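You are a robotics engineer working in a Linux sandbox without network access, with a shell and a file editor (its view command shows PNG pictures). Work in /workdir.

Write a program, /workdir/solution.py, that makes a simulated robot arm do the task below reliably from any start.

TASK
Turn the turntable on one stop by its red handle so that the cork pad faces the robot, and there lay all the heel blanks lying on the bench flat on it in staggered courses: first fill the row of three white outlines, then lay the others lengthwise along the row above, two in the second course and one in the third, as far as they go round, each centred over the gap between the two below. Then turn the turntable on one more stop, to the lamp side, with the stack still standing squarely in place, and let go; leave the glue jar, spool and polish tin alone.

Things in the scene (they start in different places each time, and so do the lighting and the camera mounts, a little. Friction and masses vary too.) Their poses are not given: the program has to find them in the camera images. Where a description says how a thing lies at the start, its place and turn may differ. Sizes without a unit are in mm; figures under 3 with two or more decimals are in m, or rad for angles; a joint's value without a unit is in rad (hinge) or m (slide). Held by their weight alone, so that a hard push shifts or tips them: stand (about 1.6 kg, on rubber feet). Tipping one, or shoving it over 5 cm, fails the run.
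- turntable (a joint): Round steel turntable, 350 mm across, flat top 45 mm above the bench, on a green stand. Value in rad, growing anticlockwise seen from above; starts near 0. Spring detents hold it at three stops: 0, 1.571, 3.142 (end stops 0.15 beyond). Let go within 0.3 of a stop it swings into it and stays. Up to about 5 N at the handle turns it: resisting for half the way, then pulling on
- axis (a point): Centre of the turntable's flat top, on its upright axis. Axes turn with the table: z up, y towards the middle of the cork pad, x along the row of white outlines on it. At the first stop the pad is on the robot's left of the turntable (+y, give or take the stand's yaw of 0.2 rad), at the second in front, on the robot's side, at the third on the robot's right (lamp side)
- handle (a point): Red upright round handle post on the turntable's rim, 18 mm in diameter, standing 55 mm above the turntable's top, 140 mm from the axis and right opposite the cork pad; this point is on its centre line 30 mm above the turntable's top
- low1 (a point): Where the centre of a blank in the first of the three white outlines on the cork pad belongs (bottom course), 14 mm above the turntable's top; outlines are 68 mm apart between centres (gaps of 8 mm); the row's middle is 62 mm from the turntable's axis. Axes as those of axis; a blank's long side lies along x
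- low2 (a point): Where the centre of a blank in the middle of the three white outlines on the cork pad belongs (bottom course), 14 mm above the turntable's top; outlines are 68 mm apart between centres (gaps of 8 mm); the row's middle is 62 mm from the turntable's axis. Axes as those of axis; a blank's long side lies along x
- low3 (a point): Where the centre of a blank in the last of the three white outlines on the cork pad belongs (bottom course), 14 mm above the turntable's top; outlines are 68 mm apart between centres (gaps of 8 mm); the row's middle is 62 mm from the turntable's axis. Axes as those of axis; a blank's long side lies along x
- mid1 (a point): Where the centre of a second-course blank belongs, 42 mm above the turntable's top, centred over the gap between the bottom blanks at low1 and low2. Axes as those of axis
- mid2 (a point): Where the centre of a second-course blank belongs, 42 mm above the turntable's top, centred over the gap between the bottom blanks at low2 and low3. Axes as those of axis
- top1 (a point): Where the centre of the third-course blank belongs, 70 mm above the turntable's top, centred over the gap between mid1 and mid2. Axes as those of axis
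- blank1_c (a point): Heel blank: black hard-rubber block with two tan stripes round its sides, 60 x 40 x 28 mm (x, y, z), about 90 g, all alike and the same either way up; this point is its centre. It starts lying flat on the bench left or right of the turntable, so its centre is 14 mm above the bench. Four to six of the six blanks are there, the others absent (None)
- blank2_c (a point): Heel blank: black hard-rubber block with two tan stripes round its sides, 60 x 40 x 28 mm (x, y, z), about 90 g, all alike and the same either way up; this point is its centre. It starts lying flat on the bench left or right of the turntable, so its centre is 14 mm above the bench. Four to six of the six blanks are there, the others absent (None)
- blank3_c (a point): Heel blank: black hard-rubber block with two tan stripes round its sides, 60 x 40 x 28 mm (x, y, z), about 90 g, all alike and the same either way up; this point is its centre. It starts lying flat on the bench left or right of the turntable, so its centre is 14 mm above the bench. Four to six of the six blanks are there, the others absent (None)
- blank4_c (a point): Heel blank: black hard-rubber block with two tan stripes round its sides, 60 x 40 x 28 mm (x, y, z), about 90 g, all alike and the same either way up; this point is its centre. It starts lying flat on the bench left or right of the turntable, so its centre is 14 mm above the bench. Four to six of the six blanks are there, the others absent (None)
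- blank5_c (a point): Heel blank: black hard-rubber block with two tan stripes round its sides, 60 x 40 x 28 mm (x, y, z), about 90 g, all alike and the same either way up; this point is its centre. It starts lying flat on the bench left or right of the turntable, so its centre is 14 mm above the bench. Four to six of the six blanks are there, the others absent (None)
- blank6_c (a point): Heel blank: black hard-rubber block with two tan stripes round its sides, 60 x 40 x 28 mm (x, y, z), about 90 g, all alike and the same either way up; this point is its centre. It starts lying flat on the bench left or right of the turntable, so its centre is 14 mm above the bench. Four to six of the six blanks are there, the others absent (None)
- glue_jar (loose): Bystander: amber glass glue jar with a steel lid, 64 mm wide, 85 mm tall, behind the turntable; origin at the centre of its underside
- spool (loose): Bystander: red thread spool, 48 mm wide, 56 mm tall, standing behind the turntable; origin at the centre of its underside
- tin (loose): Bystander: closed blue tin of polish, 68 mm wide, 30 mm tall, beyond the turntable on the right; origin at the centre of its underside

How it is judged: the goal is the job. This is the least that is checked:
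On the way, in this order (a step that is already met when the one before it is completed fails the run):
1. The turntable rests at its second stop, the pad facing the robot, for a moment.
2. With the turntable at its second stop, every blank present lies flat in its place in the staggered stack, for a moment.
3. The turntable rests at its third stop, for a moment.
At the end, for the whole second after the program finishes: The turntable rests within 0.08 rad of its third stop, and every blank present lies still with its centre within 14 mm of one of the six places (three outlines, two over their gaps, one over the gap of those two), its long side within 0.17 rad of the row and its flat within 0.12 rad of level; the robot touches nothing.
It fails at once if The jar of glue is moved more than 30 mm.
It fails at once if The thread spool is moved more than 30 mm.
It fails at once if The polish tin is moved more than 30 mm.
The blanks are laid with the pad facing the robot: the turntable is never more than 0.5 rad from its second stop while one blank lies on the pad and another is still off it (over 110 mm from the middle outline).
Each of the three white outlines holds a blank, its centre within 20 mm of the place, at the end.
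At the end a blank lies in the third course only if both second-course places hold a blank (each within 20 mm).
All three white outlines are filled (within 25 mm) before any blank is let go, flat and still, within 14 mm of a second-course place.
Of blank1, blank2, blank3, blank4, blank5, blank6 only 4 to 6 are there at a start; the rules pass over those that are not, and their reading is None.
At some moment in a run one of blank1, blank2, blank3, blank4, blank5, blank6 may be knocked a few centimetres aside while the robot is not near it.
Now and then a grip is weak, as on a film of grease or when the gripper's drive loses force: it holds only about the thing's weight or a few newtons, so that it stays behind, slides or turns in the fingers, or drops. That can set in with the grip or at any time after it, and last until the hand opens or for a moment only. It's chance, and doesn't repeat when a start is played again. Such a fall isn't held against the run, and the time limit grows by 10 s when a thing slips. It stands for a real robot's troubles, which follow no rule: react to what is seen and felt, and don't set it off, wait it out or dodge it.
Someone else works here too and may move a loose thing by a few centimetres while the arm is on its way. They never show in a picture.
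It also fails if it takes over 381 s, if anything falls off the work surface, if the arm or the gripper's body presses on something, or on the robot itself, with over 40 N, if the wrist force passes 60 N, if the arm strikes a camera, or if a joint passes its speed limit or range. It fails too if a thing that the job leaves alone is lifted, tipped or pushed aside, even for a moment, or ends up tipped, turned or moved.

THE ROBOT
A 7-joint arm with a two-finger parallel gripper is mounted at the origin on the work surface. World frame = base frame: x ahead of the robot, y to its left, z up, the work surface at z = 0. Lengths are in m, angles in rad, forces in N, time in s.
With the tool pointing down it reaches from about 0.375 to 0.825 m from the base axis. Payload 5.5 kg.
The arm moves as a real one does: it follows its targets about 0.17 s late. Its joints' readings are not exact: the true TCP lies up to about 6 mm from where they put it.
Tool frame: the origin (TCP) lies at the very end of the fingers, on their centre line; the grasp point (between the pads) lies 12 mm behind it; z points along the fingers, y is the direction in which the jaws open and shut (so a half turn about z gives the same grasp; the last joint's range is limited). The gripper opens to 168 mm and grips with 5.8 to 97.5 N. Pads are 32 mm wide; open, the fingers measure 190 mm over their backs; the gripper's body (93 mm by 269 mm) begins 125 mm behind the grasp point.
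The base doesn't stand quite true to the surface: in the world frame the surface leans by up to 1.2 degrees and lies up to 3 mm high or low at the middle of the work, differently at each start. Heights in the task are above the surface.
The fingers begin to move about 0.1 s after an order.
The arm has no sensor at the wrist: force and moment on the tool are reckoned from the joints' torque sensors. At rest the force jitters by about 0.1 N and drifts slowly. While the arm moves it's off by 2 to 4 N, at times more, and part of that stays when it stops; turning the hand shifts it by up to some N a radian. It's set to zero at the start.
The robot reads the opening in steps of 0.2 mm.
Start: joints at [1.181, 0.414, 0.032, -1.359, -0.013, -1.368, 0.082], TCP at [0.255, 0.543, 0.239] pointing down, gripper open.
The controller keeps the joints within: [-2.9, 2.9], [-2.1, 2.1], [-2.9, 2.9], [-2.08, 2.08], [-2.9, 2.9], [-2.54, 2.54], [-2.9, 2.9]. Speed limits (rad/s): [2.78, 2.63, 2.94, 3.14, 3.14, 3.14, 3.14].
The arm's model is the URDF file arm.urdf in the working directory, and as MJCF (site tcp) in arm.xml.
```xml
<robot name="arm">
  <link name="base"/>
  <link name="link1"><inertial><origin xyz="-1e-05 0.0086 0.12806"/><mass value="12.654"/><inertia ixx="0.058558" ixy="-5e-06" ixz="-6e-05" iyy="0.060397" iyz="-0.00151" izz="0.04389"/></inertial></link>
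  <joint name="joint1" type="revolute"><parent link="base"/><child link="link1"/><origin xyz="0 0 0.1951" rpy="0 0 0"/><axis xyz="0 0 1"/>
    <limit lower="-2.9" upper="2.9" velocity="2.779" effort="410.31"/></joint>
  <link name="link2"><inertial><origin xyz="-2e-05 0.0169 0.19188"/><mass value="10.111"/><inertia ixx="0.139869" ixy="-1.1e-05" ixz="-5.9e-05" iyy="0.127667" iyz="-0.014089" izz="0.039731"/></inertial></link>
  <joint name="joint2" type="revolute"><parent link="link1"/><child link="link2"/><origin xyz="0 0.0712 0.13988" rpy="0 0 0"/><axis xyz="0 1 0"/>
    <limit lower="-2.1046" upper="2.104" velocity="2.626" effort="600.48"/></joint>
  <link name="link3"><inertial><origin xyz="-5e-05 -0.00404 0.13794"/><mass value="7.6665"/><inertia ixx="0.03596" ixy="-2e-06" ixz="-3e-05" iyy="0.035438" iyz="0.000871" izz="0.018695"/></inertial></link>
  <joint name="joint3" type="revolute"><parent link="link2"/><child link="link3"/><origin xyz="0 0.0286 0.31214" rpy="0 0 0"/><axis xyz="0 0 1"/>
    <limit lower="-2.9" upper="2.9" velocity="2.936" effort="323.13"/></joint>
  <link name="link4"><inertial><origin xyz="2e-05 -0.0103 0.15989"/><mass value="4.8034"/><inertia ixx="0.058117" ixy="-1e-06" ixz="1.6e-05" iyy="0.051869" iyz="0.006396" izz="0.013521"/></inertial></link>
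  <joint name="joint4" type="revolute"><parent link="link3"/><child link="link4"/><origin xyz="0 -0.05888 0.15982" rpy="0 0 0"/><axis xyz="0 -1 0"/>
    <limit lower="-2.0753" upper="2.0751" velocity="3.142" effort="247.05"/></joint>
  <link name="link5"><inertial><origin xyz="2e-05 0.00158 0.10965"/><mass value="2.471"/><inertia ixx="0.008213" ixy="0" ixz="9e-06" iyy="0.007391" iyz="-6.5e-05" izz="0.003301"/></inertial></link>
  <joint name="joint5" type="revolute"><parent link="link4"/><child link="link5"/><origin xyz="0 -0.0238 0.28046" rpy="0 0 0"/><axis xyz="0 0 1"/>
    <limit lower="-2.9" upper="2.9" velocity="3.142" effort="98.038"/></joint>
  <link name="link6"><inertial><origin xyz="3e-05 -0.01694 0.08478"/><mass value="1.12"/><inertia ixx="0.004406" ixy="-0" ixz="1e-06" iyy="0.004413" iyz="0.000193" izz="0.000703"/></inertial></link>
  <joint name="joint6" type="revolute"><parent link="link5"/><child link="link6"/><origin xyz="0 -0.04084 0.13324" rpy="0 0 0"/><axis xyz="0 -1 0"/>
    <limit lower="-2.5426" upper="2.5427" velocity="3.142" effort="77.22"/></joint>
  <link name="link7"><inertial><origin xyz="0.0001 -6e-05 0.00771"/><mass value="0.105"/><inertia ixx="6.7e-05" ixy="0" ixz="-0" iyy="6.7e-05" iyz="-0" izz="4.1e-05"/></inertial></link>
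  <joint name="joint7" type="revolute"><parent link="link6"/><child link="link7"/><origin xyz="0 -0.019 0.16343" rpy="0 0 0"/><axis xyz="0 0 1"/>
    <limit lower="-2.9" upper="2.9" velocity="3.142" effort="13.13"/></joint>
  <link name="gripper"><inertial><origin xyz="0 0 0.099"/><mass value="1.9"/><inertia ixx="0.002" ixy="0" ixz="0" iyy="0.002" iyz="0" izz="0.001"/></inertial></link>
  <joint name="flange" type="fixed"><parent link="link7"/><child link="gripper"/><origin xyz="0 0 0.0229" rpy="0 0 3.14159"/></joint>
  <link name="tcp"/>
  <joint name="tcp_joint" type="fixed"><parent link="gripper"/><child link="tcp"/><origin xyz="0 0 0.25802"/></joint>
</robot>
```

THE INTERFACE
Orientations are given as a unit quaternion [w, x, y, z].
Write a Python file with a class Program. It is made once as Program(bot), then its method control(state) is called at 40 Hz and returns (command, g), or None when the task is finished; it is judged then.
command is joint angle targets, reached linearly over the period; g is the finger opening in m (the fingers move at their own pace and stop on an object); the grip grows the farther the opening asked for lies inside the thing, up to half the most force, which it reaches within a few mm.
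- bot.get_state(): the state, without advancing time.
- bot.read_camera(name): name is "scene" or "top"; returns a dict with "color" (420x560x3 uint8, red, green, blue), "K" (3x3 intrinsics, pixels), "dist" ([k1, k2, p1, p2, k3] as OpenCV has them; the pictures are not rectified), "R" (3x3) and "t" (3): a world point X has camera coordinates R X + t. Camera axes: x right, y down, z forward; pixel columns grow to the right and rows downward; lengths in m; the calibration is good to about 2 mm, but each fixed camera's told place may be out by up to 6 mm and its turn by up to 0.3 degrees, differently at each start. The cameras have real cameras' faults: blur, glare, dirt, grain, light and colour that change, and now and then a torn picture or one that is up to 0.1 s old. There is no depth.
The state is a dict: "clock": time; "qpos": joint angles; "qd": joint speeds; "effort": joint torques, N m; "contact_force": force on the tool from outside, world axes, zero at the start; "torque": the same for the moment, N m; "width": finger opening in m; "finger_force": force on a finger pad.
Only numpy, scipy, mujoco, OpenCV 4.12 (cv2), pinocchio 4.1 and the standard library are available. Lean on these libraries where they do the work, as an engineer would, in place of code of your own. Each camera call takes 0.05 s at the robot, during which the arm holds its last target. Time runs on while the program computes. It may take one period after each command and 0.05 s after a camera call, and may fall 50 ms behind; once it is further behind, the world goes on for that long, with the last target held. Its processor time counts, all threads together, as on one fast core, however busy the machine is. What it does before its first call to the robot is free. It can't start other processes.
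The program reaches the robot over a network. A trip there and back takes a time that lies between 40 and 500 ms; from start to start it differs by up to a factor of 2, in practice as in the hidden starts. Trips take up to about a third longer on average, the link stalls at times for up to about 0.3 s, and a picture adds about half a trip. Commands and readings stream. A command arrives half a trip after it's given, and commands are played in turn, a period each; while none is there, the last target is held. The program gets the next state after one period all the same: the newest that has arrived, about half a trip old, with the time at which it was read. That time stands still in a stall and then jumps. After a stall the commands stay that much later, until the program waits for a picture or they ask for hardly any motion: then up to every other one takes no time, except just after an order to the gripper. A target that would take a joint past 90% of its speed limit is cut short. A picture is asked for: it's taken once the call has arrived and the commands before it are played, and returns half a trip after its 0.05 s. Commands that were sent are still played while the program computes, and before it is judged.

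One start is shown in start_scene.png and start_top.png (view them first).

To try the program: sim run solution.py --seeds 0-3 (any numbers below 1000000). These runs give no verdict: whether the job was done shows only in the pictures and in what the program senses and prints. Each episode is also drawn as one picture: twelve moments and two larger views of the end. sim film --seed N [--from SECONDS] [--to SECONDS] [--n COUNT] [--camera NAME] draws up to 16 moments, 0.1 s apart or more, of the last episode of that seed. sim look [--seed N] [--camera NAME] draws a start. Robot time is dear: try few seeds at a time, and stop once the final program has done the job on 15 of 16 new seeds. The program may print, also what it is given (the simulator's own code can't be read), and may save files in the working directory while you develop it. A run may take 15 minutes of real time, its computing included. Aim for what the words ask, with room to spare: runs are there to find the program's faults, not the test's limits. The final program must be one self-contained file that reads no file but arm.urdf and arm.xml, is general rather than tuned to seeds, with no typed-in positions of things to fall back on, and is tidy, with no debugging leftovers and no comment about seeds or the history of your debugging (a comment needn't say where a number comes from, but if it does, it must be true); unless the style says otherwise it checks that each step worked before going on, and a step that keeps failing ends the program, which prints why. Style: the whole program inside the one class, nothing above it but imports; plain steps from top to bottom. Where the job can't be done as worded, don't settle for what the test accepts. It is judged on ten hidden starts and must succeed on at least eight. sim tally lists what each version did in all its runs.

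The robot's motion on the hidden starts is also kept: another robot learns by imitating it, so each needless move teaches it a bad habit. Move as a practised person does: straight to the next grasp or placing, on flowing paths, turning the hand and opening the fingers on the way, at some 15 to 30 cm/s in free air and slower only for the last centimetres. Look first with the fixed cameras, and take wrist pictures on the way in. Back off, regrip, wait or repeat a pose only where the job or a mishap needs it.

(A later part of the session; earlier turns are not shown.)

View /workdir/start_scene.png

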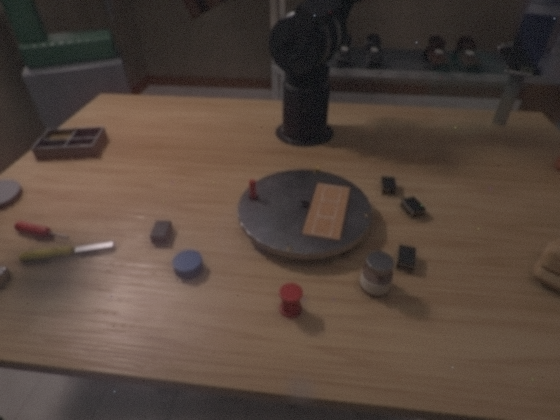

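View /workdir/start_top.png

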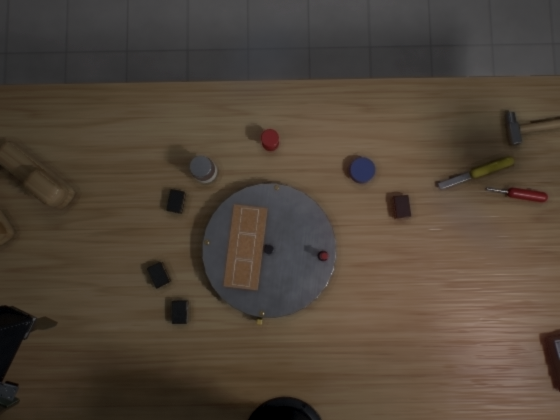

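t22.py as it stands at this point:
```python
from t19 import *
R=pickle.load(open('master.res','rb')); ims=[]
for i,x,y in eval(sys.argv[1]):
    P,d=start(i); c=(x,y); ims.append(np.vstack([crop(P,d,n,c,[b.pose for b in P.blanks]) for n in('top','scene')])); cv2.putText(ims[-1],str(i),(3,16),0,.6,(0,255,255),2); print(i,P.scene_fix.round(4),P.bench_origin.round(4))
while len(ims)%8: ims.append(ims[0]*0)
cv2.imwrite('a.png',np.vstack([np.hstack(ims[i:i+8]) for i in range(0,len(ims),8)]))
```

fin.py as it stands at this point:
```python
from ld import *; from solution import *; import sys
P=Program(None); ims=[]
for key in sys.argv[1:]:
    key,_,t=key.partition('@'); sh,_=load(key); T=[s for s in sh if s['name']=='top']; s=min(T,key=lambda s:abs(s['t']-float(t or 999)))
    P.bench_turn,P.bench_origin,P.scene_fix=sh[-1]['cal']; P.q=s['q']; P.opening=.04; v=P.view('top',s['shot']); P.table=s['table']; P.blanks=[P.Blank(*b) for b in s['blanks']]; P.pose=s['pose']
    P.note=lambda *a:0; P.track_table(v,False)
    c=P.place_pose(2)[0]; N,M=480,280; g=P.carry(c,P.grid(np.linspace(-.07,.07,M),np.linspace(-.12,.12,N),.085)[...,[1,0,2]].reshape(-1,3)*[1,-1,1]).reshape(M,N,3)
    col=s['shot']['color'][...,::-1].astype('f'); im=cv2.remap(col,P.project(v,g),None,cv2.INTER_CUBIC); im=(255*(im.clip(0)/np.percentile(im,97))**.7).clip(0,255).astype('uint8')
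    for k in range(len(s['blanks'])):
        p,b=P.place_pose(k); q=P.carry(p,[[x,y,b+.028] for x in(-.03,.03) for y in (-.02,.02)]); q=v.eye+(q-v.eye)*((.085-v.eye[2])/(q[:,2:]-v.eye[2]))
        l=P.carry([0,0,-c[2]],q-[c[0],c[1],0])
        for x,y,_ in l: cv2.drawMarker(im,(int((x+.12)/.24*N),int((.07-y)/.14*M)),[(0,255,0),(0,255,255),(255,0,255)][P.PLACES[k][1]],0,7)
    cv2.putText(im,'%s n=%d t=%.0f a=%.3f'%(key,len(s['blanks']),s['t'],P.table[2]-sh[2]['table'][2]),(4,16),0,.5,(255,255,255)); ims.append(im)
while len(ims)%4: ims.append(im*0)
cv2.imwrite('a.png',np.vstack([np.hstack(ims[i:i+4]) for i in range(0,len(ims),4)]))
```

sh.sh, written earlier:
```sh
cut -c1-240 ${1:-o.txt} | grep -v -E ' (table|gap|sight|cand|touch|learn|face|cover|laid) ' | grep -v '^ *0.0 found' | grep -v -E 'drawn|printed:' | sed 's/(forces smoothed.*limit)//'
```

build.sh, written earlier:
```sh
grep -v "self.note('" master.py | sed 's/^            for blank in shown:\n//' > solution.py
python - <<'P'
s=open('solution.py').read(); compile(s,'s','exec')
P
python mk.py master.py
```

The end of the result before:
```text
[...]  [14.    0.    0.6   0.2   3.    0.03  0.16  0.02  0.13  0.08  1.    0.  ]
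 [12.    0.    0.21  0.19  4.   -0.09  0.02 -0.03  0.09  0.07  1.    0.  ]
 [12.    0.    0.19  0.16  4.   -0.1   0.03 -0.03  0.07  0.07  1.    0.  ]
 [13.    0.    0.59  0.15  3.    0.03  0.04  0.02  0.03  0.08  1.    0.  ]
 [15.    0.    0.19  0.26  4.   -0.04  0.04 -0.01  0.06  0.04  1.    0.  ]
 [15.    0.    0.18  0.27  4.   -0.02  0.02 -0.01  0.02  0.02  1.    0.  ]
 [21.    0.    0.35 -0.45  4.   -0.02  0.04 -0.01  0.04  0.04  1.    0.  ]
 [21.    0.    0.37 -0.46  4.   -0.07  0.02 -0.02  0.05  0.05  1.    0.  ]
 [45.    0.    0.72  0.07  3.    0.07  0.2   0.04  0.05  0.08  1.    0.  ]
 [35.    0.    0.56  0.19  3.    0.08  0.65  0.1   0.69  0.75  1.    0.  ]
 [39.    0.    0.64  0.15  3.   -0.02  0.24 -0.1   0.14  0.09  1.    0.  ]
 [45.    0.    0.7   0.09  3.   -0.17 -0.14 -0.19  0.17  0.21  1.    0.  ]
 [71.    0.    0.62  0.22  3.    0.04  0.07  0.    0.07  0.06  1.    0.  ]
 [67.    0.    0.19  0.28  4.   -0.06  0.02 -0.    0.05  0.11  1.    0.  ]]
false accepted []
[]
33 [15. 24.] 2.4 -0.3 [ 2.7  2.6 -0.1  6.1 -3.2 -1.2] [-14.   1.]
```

```bash
cd /workdir && python t22.py "[(33,.63,.26),(33,.62,-.21),(34,.44,-.35),(35,.47,-.33),(58,.36,-.35),(63,.36,-.27),(40,.5,-.25),(39,.35,-.3)]" >/dev/null; for s in 208 209 210 211 212 233 234 235 238 239; do sim look --seed $s --camera top | tail -1; done | head -12
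```

View /workdir/a.png

```text
picture: /workdir/pics/look_7.png
picture: /workdir/pics/look_8.png
picture: /workdir/pics/look_9.png
picture: /workdir/pics/look_10.png
picture: /workdir/pics/look_11.png
picture: /workdir/pics/look_12.png
picture: /workdir/pics/look_13.png
picture: /workdir/pics/look_14.png
picture: /workdir/pics/look_15.png
picture: /workdir/pics/look_16.png
```

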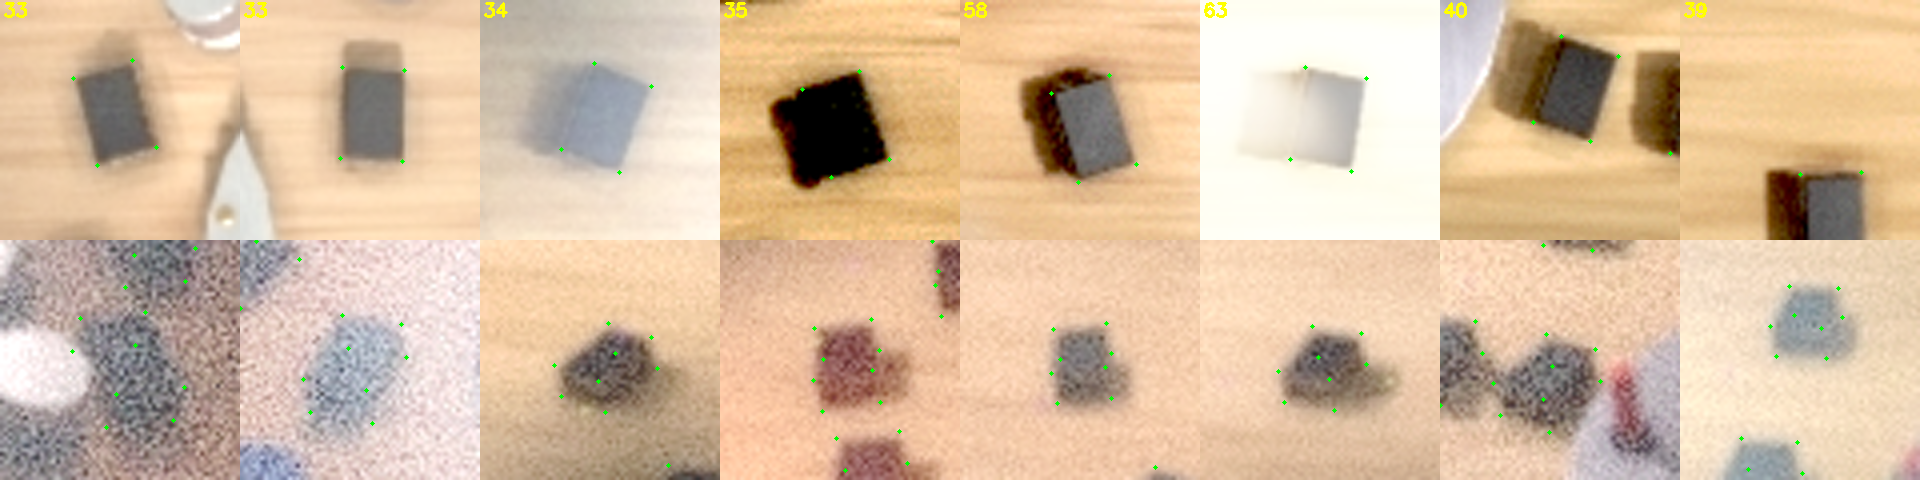

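```bash
cd /workdir && python - <<'E'
import cv2,glob,pickle,numpy as np
F=sorted(glob.glob('data/s*.pkl'))
g=lambda c:(lambda a:cv2.GaussianBlur(a,(0,0),1)-cv2.GaussianBlur(a,(0,0),6))(cv2.resize(c,(280,210)).astype('f').mean(2))
T=[g(pickle.load(open(f,'rb'))['top'][0]['color']) for f in F]
for s,n in zip([208,209,210,211,212,233,234,235,238,239],range(7,17)):
    a=g(cv2.imread(f'pics/look_{n}.png')); c=[np.corrcoef(a.ravel(),t.ravel())[0,1] for t in T]; print(s,np.argmax(c),round(max(c),2),end='; ')
E
sh build.sh; awk 'length>120{print NR": "$0}' solution.py;  sim run dev.py --seeds 100,103 > o.txt; sh sh.sh
```

```text
208 32 1.0; 209 33 1.0; 210 35 0.99; 211 34 0.98; 212 36 1.0; 233 57 1.0; 234 58 0.99; 235 59 1.0; 238 62 0.98; 239 63 0.93; seed 100: ran (42.59 s, 0.78 s of it while the program computed)
  peaks : {'wrist_N': 18.16, 'joint_speed': 0.64}; upsets: ['blank6 knocked at 8.7 s']
    file 0.5805
    0.0 4 blanks found
    8.3 plan [ 0.4392  0.2732 -0.0032] 1 0.0 0 0.013 0.013
    10.5 a blank has been moved by 23 mm
    10.5 plan [ 0.4596  0.2827 -0.0032] 1 0.0 0 0.013 0.013
    15.3 plan [0.562  0.3137 0.3777] 0 0.0 0 0.013 0.013
    21.5 plan [ 0.584  -0.2924  0.1047] 2 0.0 0 0.013 0.013
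    28.1 plan [ 0.4718 -0.3428  0.2466] 3 0.0 0 0.013 0.013
    40.9 done: turned by 3.13 rad, blanks seen within 6 mm
seed 103: ran (53.68 s, 1.04 s of it while the program computed)
  peaks : {'wrist_N': 18.36, 'joint_speed': 0.71}; upsets: ['blank1 was moved 18 mm at 16.0 s', 'blank5 knocked at 25.0 s']
    file 0.5593
    0.0 5 blanks found
    8.5 plan [ 0.4108  0.2482 -0.1151] 1 0.0 0 0.013 0.013
    14.4 plan [ 0.4076 -0.2361 -0.0912] 0 0.0 0 0.013 0.013
    16.5 a blank is not where it was
    18.6 scand -0.022 [ 0.3587 -0.332   0.7893] 0.0
    18.6 found [ 0.3018 -0.309   0.0992] 0.0
    18.6 plan [ 0.4078 -0.2361 -0.0912] 0 0.0 0 0.013 0.013
    24.7 plan [ 0.6241 -0.3378 -0.1603] 2 0.0 0 0.013 0.013
    28.0 a blank is not where it was
    28.0 scand 0.0414 [0.6029 0.169  2.9671] 0.045
    28.0 found [ 0.6264  0.297  -0.2531] 0.0
    32.4 plan [ 0.6266  0.2964 -0.2531] 4 0.0 0 0.013 0.013
    38.5 plan [ 0.3016 -0.3087  0.112 ] 3 0.0 0 0.013 0.013
    52.0 done: turned by 3.14 rad, blanks seen within 6 mm
2 run
```

```bash
cd /workdir && sim run dev.py --seeds 210,234,239,209 > o2.txt; sh sh.sh o2.txt; grep -E 'face|cover' o2.txt | awk '($2=="face" && $4<2.2) || $2=="cover"' | cut -c1-80; python fin.py 0.5805 0.5593 $(grep file o2.txt | awk '{print $2}')
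```

View /workdir/a.png

```text
seed 210: stopped at 110.80 s: the program stopped with an error, or used up its computing time (110.8 s, 4.01 s of it while the program computed)
  peaks : {'wrist_N': 20.07, 'joint_speed': 0.68}; upsets: ['blank1 was moved 23 mm at 3.2 s', 'blank3 knocked at 45.2 s']
    file 0.5843
    0.0 6 blanks found
    5.9 a blank is not where it was
    5.9 scand 0.0471 [0.4112 0.2626 1.8939] 0.0
    5.9 found [0.4547 0.2595 0.2177] 0.0
    10.4 plan [ 0.5891 -0.2777  0.2055] 0 0.0 0 0.013 0.013
    16.2 plan [0.4551 0.2595 0.1985] 1 0.0 0 0.013 0.013
    22.4 plan [0.3625 0.2799 0.3009] 2 0.0 0 0.013 0.013
    28.9 plan [ 0.3586 -0.2699  0.2861] 3 0.0 0 0.013 0.013
    35.1 plan [ 0.5891  0.2995 -0.2086] 4 0.0 0 0.013 0.013
    39.3 plan [ 0.5891  0.2995 -0.2086] None 1.5708 0 0.013 0.013
    45.9 scand 0.0939 [0.577  0.1685 2.9671] 0.045
    45.9 found [ 0.5813  0.299  -0.2167] 0.0
    45.9 plan [ 0.5815  0.2986 -0.2507] None 1.5708 0 0.013 0.013
    53.3 scand 0.0899 [0.5228 0.1687 0.1745] 0.045
    53.3 found [ 0.5811  0.2969 -0.2207] 0.0
    53.3 plan [ 0.5817  0.2973 -0.2335] None 1.5708 0 0.013 0.013
    60.7 scand 0.0952 [0.511  0.1662 0.253 ] 0.045
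    60.7 found [ 0.5812  0.2989 -0.2618] 0.0
    60.7 plan [ 0.5814  0.2989 -0.2618] None 1.5708 0 0.013 0.013
    68.0 scand 0.0873 [0.5243 0.1688 0.1745] 0.045
    68.0 found [ 0.5818  0.2982 -0.2698] 0.0
    68.0 plan [ 0.5816  0.2978 -0.2538] None 1.5708 0 0.013 0.013
    75.8 scand 0.0602 [0.5207 0.1686 0.2206] 0.045
    75.8 found [ 0.5815  0.2986 -0.253 ] 0.0
    75.8 plan [ 0.5815  0.2985 -0.253 ] None 1.5708 0 0.013 0.013
    83.1 scand 0.1573 [0.5753 0.1692 2.9671] 0.045
    83.1 found [ 0.5822  0.2925 -0.139 ] 0.0
    83.1Traceback (most recent call last):
      File "/workdir/dev.py", line 1288, in control
        r=super().control(st)
      File "/workdir/dev.py", line 57, in control
        return next(self.steps, None)
      File "/workdir/dev.py", line 71, in job
        yield from self.build_stack()
      File "/workdir/dev.py", line 153, in build_stack
        if (yield from self.approach(plan)) and (yield from self.pick(plan)):
                                                 ^^^^^^^^^^^^^^^^^^^^^^^^^^
      File "/workdir/dev.py", line 182, in pick
        self.survey(gripped=blank)
        ~~~~~~~~~~~^^^^^^^^^^^^^^^
      File "/workdir/dev.py", line 627, in survey
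        top = self.look("top")
      File "/workdir/dev.py", line 1132, in look
        return self.view(name, self.bot.read_camera(name))
                               ~~~~~~~~~~~~~~~~~~~~^^^^^^
      File "/workdir/dev.py", line 1276, in read_camera
        r=s.b.read_camera(n); s.p.shots.append(dict(name=n,shot=r,t=s.b.get_state()['clock'],q=s.p.q.copy(),opening=s.p.opening,pose=np.copy(getattr(s.p,'pose',0)),cal=(s.p.bench_turn,s.p.bench_origin,s.p.scene_fix),table=np.copy(getattr(s.
                                                                                                                                                                                                                                                
      File "/workdir/dev.py", line 1286, in put
        pickle.dump((kind,x),s.f); s.f.flush()
        ~~~~~~~~~~~^^^^^^^^^^^^^^
    OSError: [Errno 27] File too large
    83.1 a blank is not where it was
    83.1 scand 0.0558 [0.5725 0.1697 2.9671] 0.045
    83.1 found [ 0.5815  0.2988 -0.2625] 0.0
    83.1 plan [ 0.5814  0.2988 -0.2625] None 1.5708 0 0.013 0.013
    92.2 scand 0.1031 [0.5773 0.1687 2.9671] 0.045
    92.2 found [ 0.5815  0.2977 -0.2557] 0.0
    92.2 plan [ 0.5824  0.2958 -0.1877] None 1.5708 0 0.013 0.013
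    99.9 scand 0.0825 [0.5769 0.1688 2.9671] 0.045
    99.9 found [ 0.5829  0.3021 -0.2223] 0.0
    99.9 the stack has been disturbed
    99.9 plan [ 0.4896 -0.0268  1.6295] 3 0.0 0 0.013 0.013
    106.7 plan [ 0.5824  0.3018 -0.2143] 4 0.0 0 0.013 0.013
seed 234: ran (64.33 s, 2.08 s of it while the program computed)
  peaks : {'wrist_N': 17.26, 'joint_speed': 0.69}; upsets: ['blank1 was moved 15 mm at 3.0 s', 'blank4 knocked at 39.4 s']
    file 0.5636
    0.0 4 blanks found
    5.6 a blank is not where it was
    5.6 scand 0.1369 [ 0.4381  0.1206 -0.018 ] 0.045
    5.6 found [ 0.3906  0.2791 -0.0999] 0.0
    10.6 plan [ 0.3906  0.2793 -0.0903] 1 0.0 0 0.013 0.013
    16.8 plan [0.4968 0.3203 0.0612] 0 0.0 0 0.013 0.013
    23.2 plan [ 0.5264 -0.2438 -0.2999] 2 0.0 0 0.013 0.013
    30.0 plan [ 0.3577 -0.3533  0.3096] 3 0.0 0 0.013 0.013
    42.3 the stack has been disturbed
    42.3 scand 0.0555 [ 0.5217 -0.0324  0.    ] 0.045
    42.3 tcand 1.5906 [ 0.5189 -0.0165 -0.008 ] 0.073 [1.2033 1.1746 0.8055]
    45.1 scand 0.2132 [ 0.4412 -0.0402  3.0571] 0.045
    45.1 the stack is out of place after the turn, turning back
    50.8 plan [ 0.4494 -0.0116  1.7022] 0 0.0 0 0.013 0.013
    55.8 plan [0.4154 0.1016 1.4893] None 1.5708 0.016 0.013 0.0084
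    60.3 the fingers did not close on a blank
    62.0 scand 0.3582 [0.4304 0.1147 1.4808] 0.045
    Stopped: no blank leaves room for the fingers
seed 239: ran (73.38 s, 12.32 s of it while the program computed)
  peaks : {'wrist_N': 19.49, 'joint_speed': 0.65}; upsets: ['stand was moved 24 mm at 3.0 s']
    file 0.5680
    0.0 4 blanks found
    9.7 plan [ 0.5677 -0.2521  0.2474] 0 0.0 0 0.013 0.013
    15.6 plan [ 0.6412  0.2596 -0.3761] 1 0.0 0 0.013 0.013
    19.1 the stack has been disturbed
    19.1 scand 0.0582 [ 0.4395 -0.0613  1.5372] 0.045
    19.1 tcand 1.9546 [ 0.4687 -0.0601  1.5408] 0.045 [1.7984 1.3412 1.3318]
    22.0 scand 0.0626 [ 0.4393 -0.0613  1.5372] 0.045
    22.0 tcand 2.063 [ 0.4687 -0.0602  1.5568] 0.045 [1.9072 1.4882 1.4491]
    23.6 scand 0.0199 [ 0.4551 -0.0977 -0.0324] 0.045
    23.6 tcand 1.0133 [ 0.469  -0.0601  1.5288] 0.045 [0.8603 0.544  0.5065]
    23.6 scand 0.0715 [ 0.4393 -0.0615  1.5833] 0.045
    23.6 tcand 2.5265 [ 0.4693 -0.0596  1.4968] 0.045 [2.4667 2.0548 1.8129]
    23.6 plan [ 0.6412  0.2596 -0.3761] 1 0.0 0 0.013 0.013
    28.3 the stack has been disturbed
    28.3 scand 0.0212 [ 0.4638 -0.0987  3.1867] 0.045
    28.3 tcand 1.8276 [ 0.4694 -0.0596  1.5088] 0.045 [1.6864 1.273  1.0892]
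    31.3 scand 0.0206 [ 0.4618 -0.0983  3.1867] 0.045
    31.3 tcand 2.3056 [ 0.4691 -0.0596  1.4988] 0.045 [2.2022 1.7767 1.4918]
    31.3 the stack has been disturbed
    31.3 scand 0.0251 [ 0.4589 -0.0986 -0.0065] 0.045
    31.3 tcand 2.0473 [ 0.4694 -0.0597  1.5048] 0.045 [1.919  1.5083 1.3096]
    34.5 scand 0.0258 [ 0.457  -0.0986 -0.0065] 0.045
    34.5 tcand 2.0612 [ 0.4694 -0.0597  1.5048] 0.045 [1.9343 1.5262 1.3294]
    34.5 scand 0.0693 [ 0.4394 -0.0635  1.5583] 0.045
    34.5 tcand 2.2603 [ 0.4689 -0.06    1.5368] 0.045 [2.1424 1.6705 1.4704]
    34.5 the stack has been disturbed
    34.5 scand 0.045 [ 0.4992 -0.0636  1.4863] 0.045
    34.5 tcand 2.4202 [ 0.4691 -0.0597  1.4937] 0.045 [2.3297 1.7178 1.5808]
    34.5 plan [ 0.6412  0.2596 -0.3761] 1 0.0 0 0.013 0.013
    43.4 plan [ 0.3891  0.3245 -0.484 ] 2 0.0 0 0.013 0.013
    50.1 plan [ 0.3644 -0.27   -0.1715] 3 0.0 0 0.013 0.013
    53.5 the stack has been disturbed
    53.5 scand 0.0639 [ 0.4393 -0.0638  1.5372] 0.045
    53.5 tcand 2.0391 [0.4774 0.0879 1.5228] 0.045 [1.8649 1.6046 1.4412]
    53.5 scand 0.0717 [ 0.4394 -0.0563  1.5718] 0.045
    53.5 tcand 1.9632 [0.4771 0.0876 1.5388] 0.045 [1.7866 1.5096 1.3648]
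    57.3 scand 0.0504 [ 0.4393 -0.0621  1.5718] 0.045
    57.3 tcand 2.0526 [0.4778 0.0876 1.5368] 0.045 [1.8772 1.6078 1.5982]
    57.3 scand 0.0294 [ 0.4639 -0.0986  3.1867] 0.045
    57.3 tcand 1.9787 [0.4778 0.0879 1.5208] 0.045 [1.802  1.5064 1.5026]
    59.2 scand 0.0464 [ 0.4393 -0.0621  1.5718] 0.045
    59.2 tcand 1.2713 [0.4771 0.0883 1.5208] 0.045 [1.1095 0.9665 0.6852]
    59.2 scand 0.008 [ 0.458  -0.0975  3.0067] 0.045
    59.2 tcand 1.1935 [0.4771 0.0883 1.5288] 0.045 [1.0294 0.8652 0.5785]
    59.2 scand 0.0629 [ 0.4393 -0.0638  1.5372] 0.045
    59.2 tcand 2.0572 [0.4774 0.0876 1.5228] 0.045 [1.875  1.5792 1.5032]
    59.2 scand 0.0296 [ 0.4639 -0.0986  3.1867] 0.045
    59.2 tcand 0.4911 [ 0.4698 -0.0577  1.5008] 0.073 [0.397  0.3532 0.2183]
    62.7 scand 0.0233 [ 0.4704 -0.0986  3.1291] 0.045
    62.7 tcand -0.0489 [ 0.4694 -0.0579  1.5208] 0.073 [-0.0929 -0.1734 -0.2807]
    64.3 scand 0.08 [ 0.4395 -0.0602  1.5372] 0.045
    64.3 tcand 0.6127 [ 0.4694 -0.0577  1.5028] 0.073 [0.5354 0.4769 0.3131]
    64.3 scand 0.019 [ 0.4589 -0.0968 -0.0324] 0.045
    64.3 tcand -0.9092 [0.4798 0.0898 1.0985] 0.073 [-0.9596 -1.0112 -1.1836]
    70.1 scand 0.0167 [ 0.4578 -0.0971  3.0527] 0.045
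    70.1 tcand -0.2523 [ 0.4691 -0.0577  1.5137] 0.073 [-0.3239 -0.4161 -0.4547]
    70.1 scand 0.0135 [ 0.4701 -0.0977 -0.0911] 0.045
    70.1 tcand -1.0931 [0.4798 0.0926 1.0985] 0.073 [-1.4728 -1.7221 -1.788 ]
    Stopped: a blank cannot be found
seed 209: ran (48.98 s, 1.1 s of it while the program computed)
  peaks : {'wrist_N': 19.84, 'joint_speed': 0.64}
    file 0.5887
    0.0 5 blanks found
    8.6 plan [ 0.6243 -0.2142 -0.0644] 0 0.0 0 0.013 0.013
    14.3 plan [0.5145 0.2826 0.2798] 1 0.0 0 0.013 0.013
    20.3 plan [0.6337 0.2626 0.245 ] 2 0.0 0 0.013 0.013
    26.6 plan [ 0.5312 -0.3237 -0.3817] 3 0.0 0 0.013 0.013
    33.4 plan [ 0.3221 -0.356   0.3005] 4 0.0 0 0.013 0.013
    47.2 done: turned by 3.14 rad, blanks seen within 4 mm
4 run
    19.8 face 0.045 1.942 [-1.1342  2.9384 81.4986]
    22.4 face 0.045 1.5401 [-1.6683  3.9389 77.1049]
    22.4 cover 164.9899 0.045 [ -2.   5. -84.]
    25.7 face 0.045 1.308 [  1.0512  -2.8026 148.6792]
    25.7 face 0.045 1.9965 [-1.8061  5.0046 36.8941]
    25.7 cover 315.7936 0.045 [-2.8  5.8 48. ]
    32.4 face 0.045 1.9096 [  0.3225   2.7628 140.6466]
    32.4 face 0.045 2.0338 [-1.4497 -1.2998  3.7723]
    42.2 face 0.073 1.6947 [ 2.14000e-02 -7.27800e-01 -5.61455e+01]
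    44.0 face 0.073 1.7675 [ -0.1116  -0.7116 -49.8532]
    45.9 cover 196.7181 0.045 [ 1.2  5.  66. ]
    49.8 face 0.073 1.5866 [-0.1462 -0.3832 -3.3642]
    51.4 face 0.073 2.1793 [ 3.6000e-03  1.3045e+00 -1.7978e+01]
    64.5 face 0.073 2.0425 [-0.5532  1.5103  3.051 ]
    66.1 face 0.073 2.1135 [0.049  1.1087 4.836 ]
    68.0 face 0.045 2.1879 [ 0.6542 -0.8386 21.3648]
    68.0 face 0.073 1.6707 [-0.375  -3.7832 -0.6714]
    71.8 face 0.073 2.1038 [-0.5137  1.1812 18.1222]
    73.5 face 0.073 2.1529 [-7.50000e-03  3.67000e-02  1.51711e+01]
    75.8 face 0.073 1.7692 [-8.90000e-03 -4.66520e+00  1.92788e+01]
    79.6 face 0.073 1.7265 [-0.4529  0.2074 18.4344]
    81.2 face 0.073 1.9924 [-0.0082 -1.2632  2.6268]
    83.1 face 0.073 2.1134 [-0.7036 -0.5471  1.7998]
    90.3 face 0.073 1.9211 [  0.7086   2.1352 -28.1942]
    92.2 face 0.073 2.1582 [ 0.4148 -0.1279 71.421 ]
    96.3 face 0.073 1.5235 [  0.9176   2.1768 -17.5275]
    98.0 face 0.073 2.0873 [  1.318    1.1406 -25.3389]
    26.8 face 0.045 1.9733 [0.4716 1.7947 0.5165]
    26.8 face 0.045 1.5358 [3.86000e-02 3.19500e-01 6.14135e+01]
    39.9 cover 707.1236 0.045 [10.  2. 60.]
    42.3 face 0.045 1.9014 [  0.7168   2.5179 -23.8768]
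    42.3 face 0.073 1.9793 [ -5.6259   4.3781 112.9677]
    42.3 cover 374.6712 0.045 [ 0.   6.2 30. ]
    42.3 cover 227.1797 0.073 [  0.    6.2 222. ]
    42.3 cover 150.0794 0.045 [ 6.2  0.8 48. ]
    42.3 face 0.045 1.8026 [-0.2786  1.3086 -4.0971]
    42.3 face 0.073 1.5705 [ -6.0325   4.6095 145.1923]
    45.1 face 0.045 2.1109 [ 0.2813  1.1332 -2.0934]
    45.1 face 0.045 1.7348 [-32.9605  -3.9658  61.5873]
    45.1 face 0.045 2.0198 [ 29.4101  -0.6599 122.8452]
    45.1 cover 335.2677 0.045 [  0.   5. 150.]
    47.5 face 0.045 1.9696 [ 5.3697  0.8104 60.3376]
    47.5 cover 163.3718 0.045 [ 5.8  0.8 48. ]
    62.0 face 0.045 1.6662 [-0.1383 -1.2037  9.0049]
    19.1 face 0.045 2.1909 [ 1.7429 -2.0511 -4.4478]
    19.1 face 0.045 2.1454 [ 0.9693 -2.3163 -4.1163]
    23.6 face 0.045 2.1609 [ 1.3502 -0.8586 24.2634]
    28.3 face 0.045 1.5857 [ 0.4831 -0.8165 22.5398]
    28.3 face 0.045 1.6465 [ 0.6838 -0.7419 21.605 ]
    31.3 face 0.045 1.8687 [ 1.3477 -1.4867 29.8942]
    31.3 face 0.045 1.9378 [ 1.5203 -1.2993 26.0016]
    34.5 face 0.045 0.6206 [ 1.6352 -0.9516 -3.5633]
    34.5 face 0.045 1.8167 [ 2.009  -1.1255 -2.4531]
    43.4 face 0.045 1.8007 [-0.3673 -0.2612  8.6331]
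    46.8 face 0.045 2.0458 [-0.7901 -0.172   2.5636]
    46.8 face 0.045 1.6525 [ 2.0605  9.054  -6.7238]
    46.8 face 0.045 2.1663 [ 1.941   7.7696 -3.5898]
    46.8 cover 364.2029 0.045 [  2.   7. -24.]
    53.5 face 0.045 1.2061 [-0.0966  0.8334  1.0924]
    53.5 face 0.045 1.0641 [-0.295   3.931  -4.6912]
    53.5 face 0.045 -3.1513 [-0.5587  1.8061  2.0951]
    53.5 face 0.045 2.0288 [0.5571 1.3019 1.8188]
    53.5 face 0.045 1.9432 [0.0767 3.1282 0.9021]
    53.5 face 0.045 -0.8615 [0.1751 2.1932 5.1379]
```

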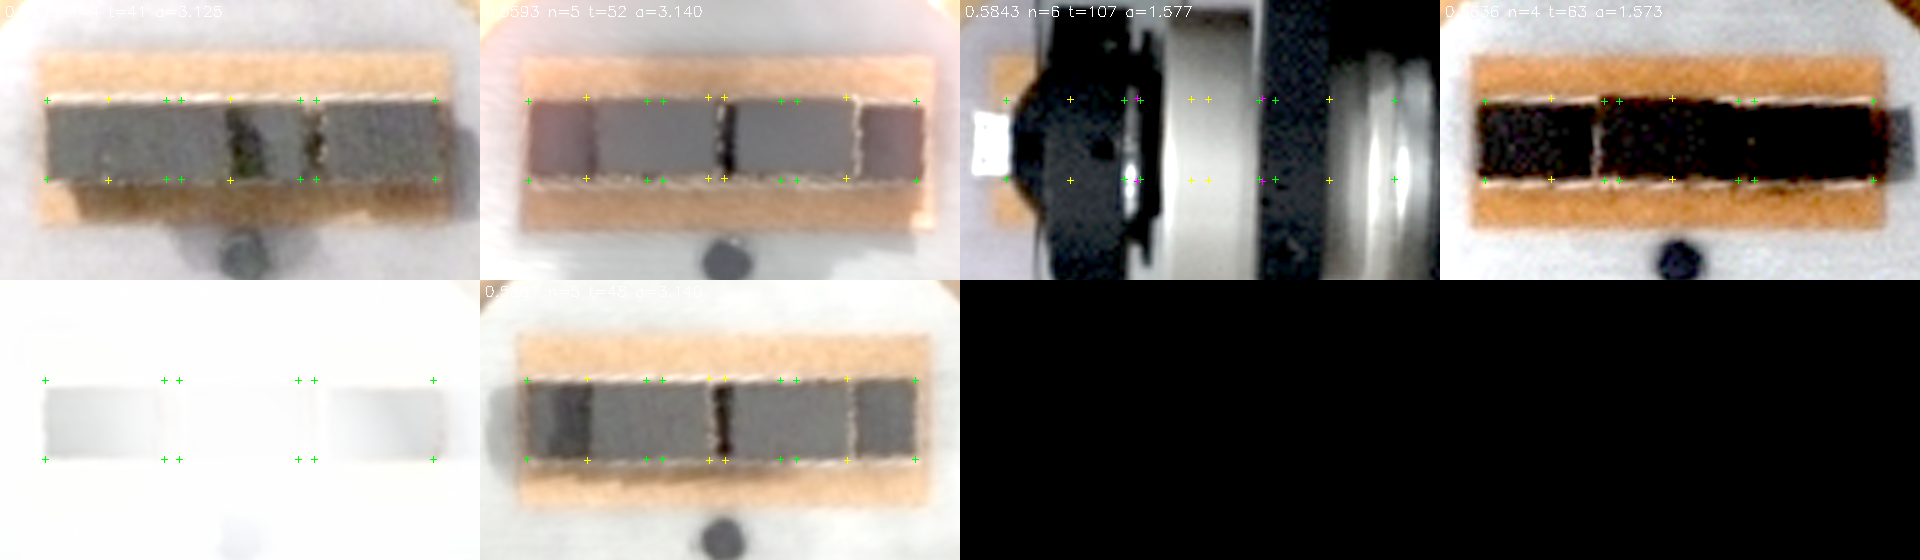

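```bash
cd /workdir && for k in 5843 5636 5680; do cp data/r0.$k.pkl data/rx$k.pkl; done; sed -n '/seed 210: /,/seed 234: /p' o2.txt | awk '$1>16 && $1<40' | grep -E 'face|cover|laid|learn' | cut -c1-90; sed -n '/seed 239: /,/seed 209: /p' o2.txt | awk '$1>1 && $1<20' | grep -E 'table|learn|laid'; python fin.py x5843@26 x5843@32.5 x5843@38.5 x5843@50 x5636@33.5 x5636@40 x5636@42.5 x5636@45.3 x5636@51 x5636@54 x5636@63 x5680@19
```

View /workdir/a.png

```text
    19.8 face 0.045 1.942 [-1.1342  2.9384 81.4986]
    19.8 laid [array([ 0.2, -0.3])] 0.0048
    19.8 learn -0.219 1.4389
    19.8 learn -0.9829 1.6689
    22.4 face 0.045 1.5401 [-1.6683  3.9389 77.1049]
    22.4 cover 164.9899 0.045 [ -2.   5. -84.]
    25.7 face 0.045 1.308 [  1.0512  -2.8026 148.6792]
    25.7 face 0.045 1.9965 [-1.8061  5.0046 36.8941]
    25.7 cover 315.7936 0.045 [-2.8  5.8 48. ]
    25.7 laid [array([-0.7,  5.1])] -0.014
    25.7 learn -0.5909 1.3457
    25.7 learn -4.0479 1.6336
    32.4 face 0.045 1.9096 [  0.3225   2.7628 140.6466]
    32.4 face 0.045 2.0338 [-1.4497 -1.2998  3.7723]
    32.4 face 0.045 2.3962 [-0.1586  2.7537 18.6051]
    38.7 face 0.045 3.6619 [-2.6613  1.0075 -7.6748]
    38.7 face 0.073 2.6471 [-1.2077  2.2524 71.0297]
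    5.4 table [-64.96   -52.48   -91.9644]
    5.4 table [ 12.48   -64.96    33.6178]
    5.4 table [-12.32   -64.96    38.7022]
    5.4 table [ 55.68   -52.8     38.7022]
    5.4 table [0.128 0.    0.96 ]
    5.4 learn -2.0203 4.9158
    9.1 table [ 4.80000e-02 -6.72000e-01 -6.37422e+01]
    9.1 learn 8.984 3.8519
    9.1 table [ 0.8    -0.608  13.9333]
    13.1 table [ -0.48    -0.608  -30.3511]
    19.1 table [ 0.256  0.    -0.64 ]
    19.1 table [-0.192  0.    -0.24 ]
    19.1 table [-0.576  -2.48   28.8489]
```

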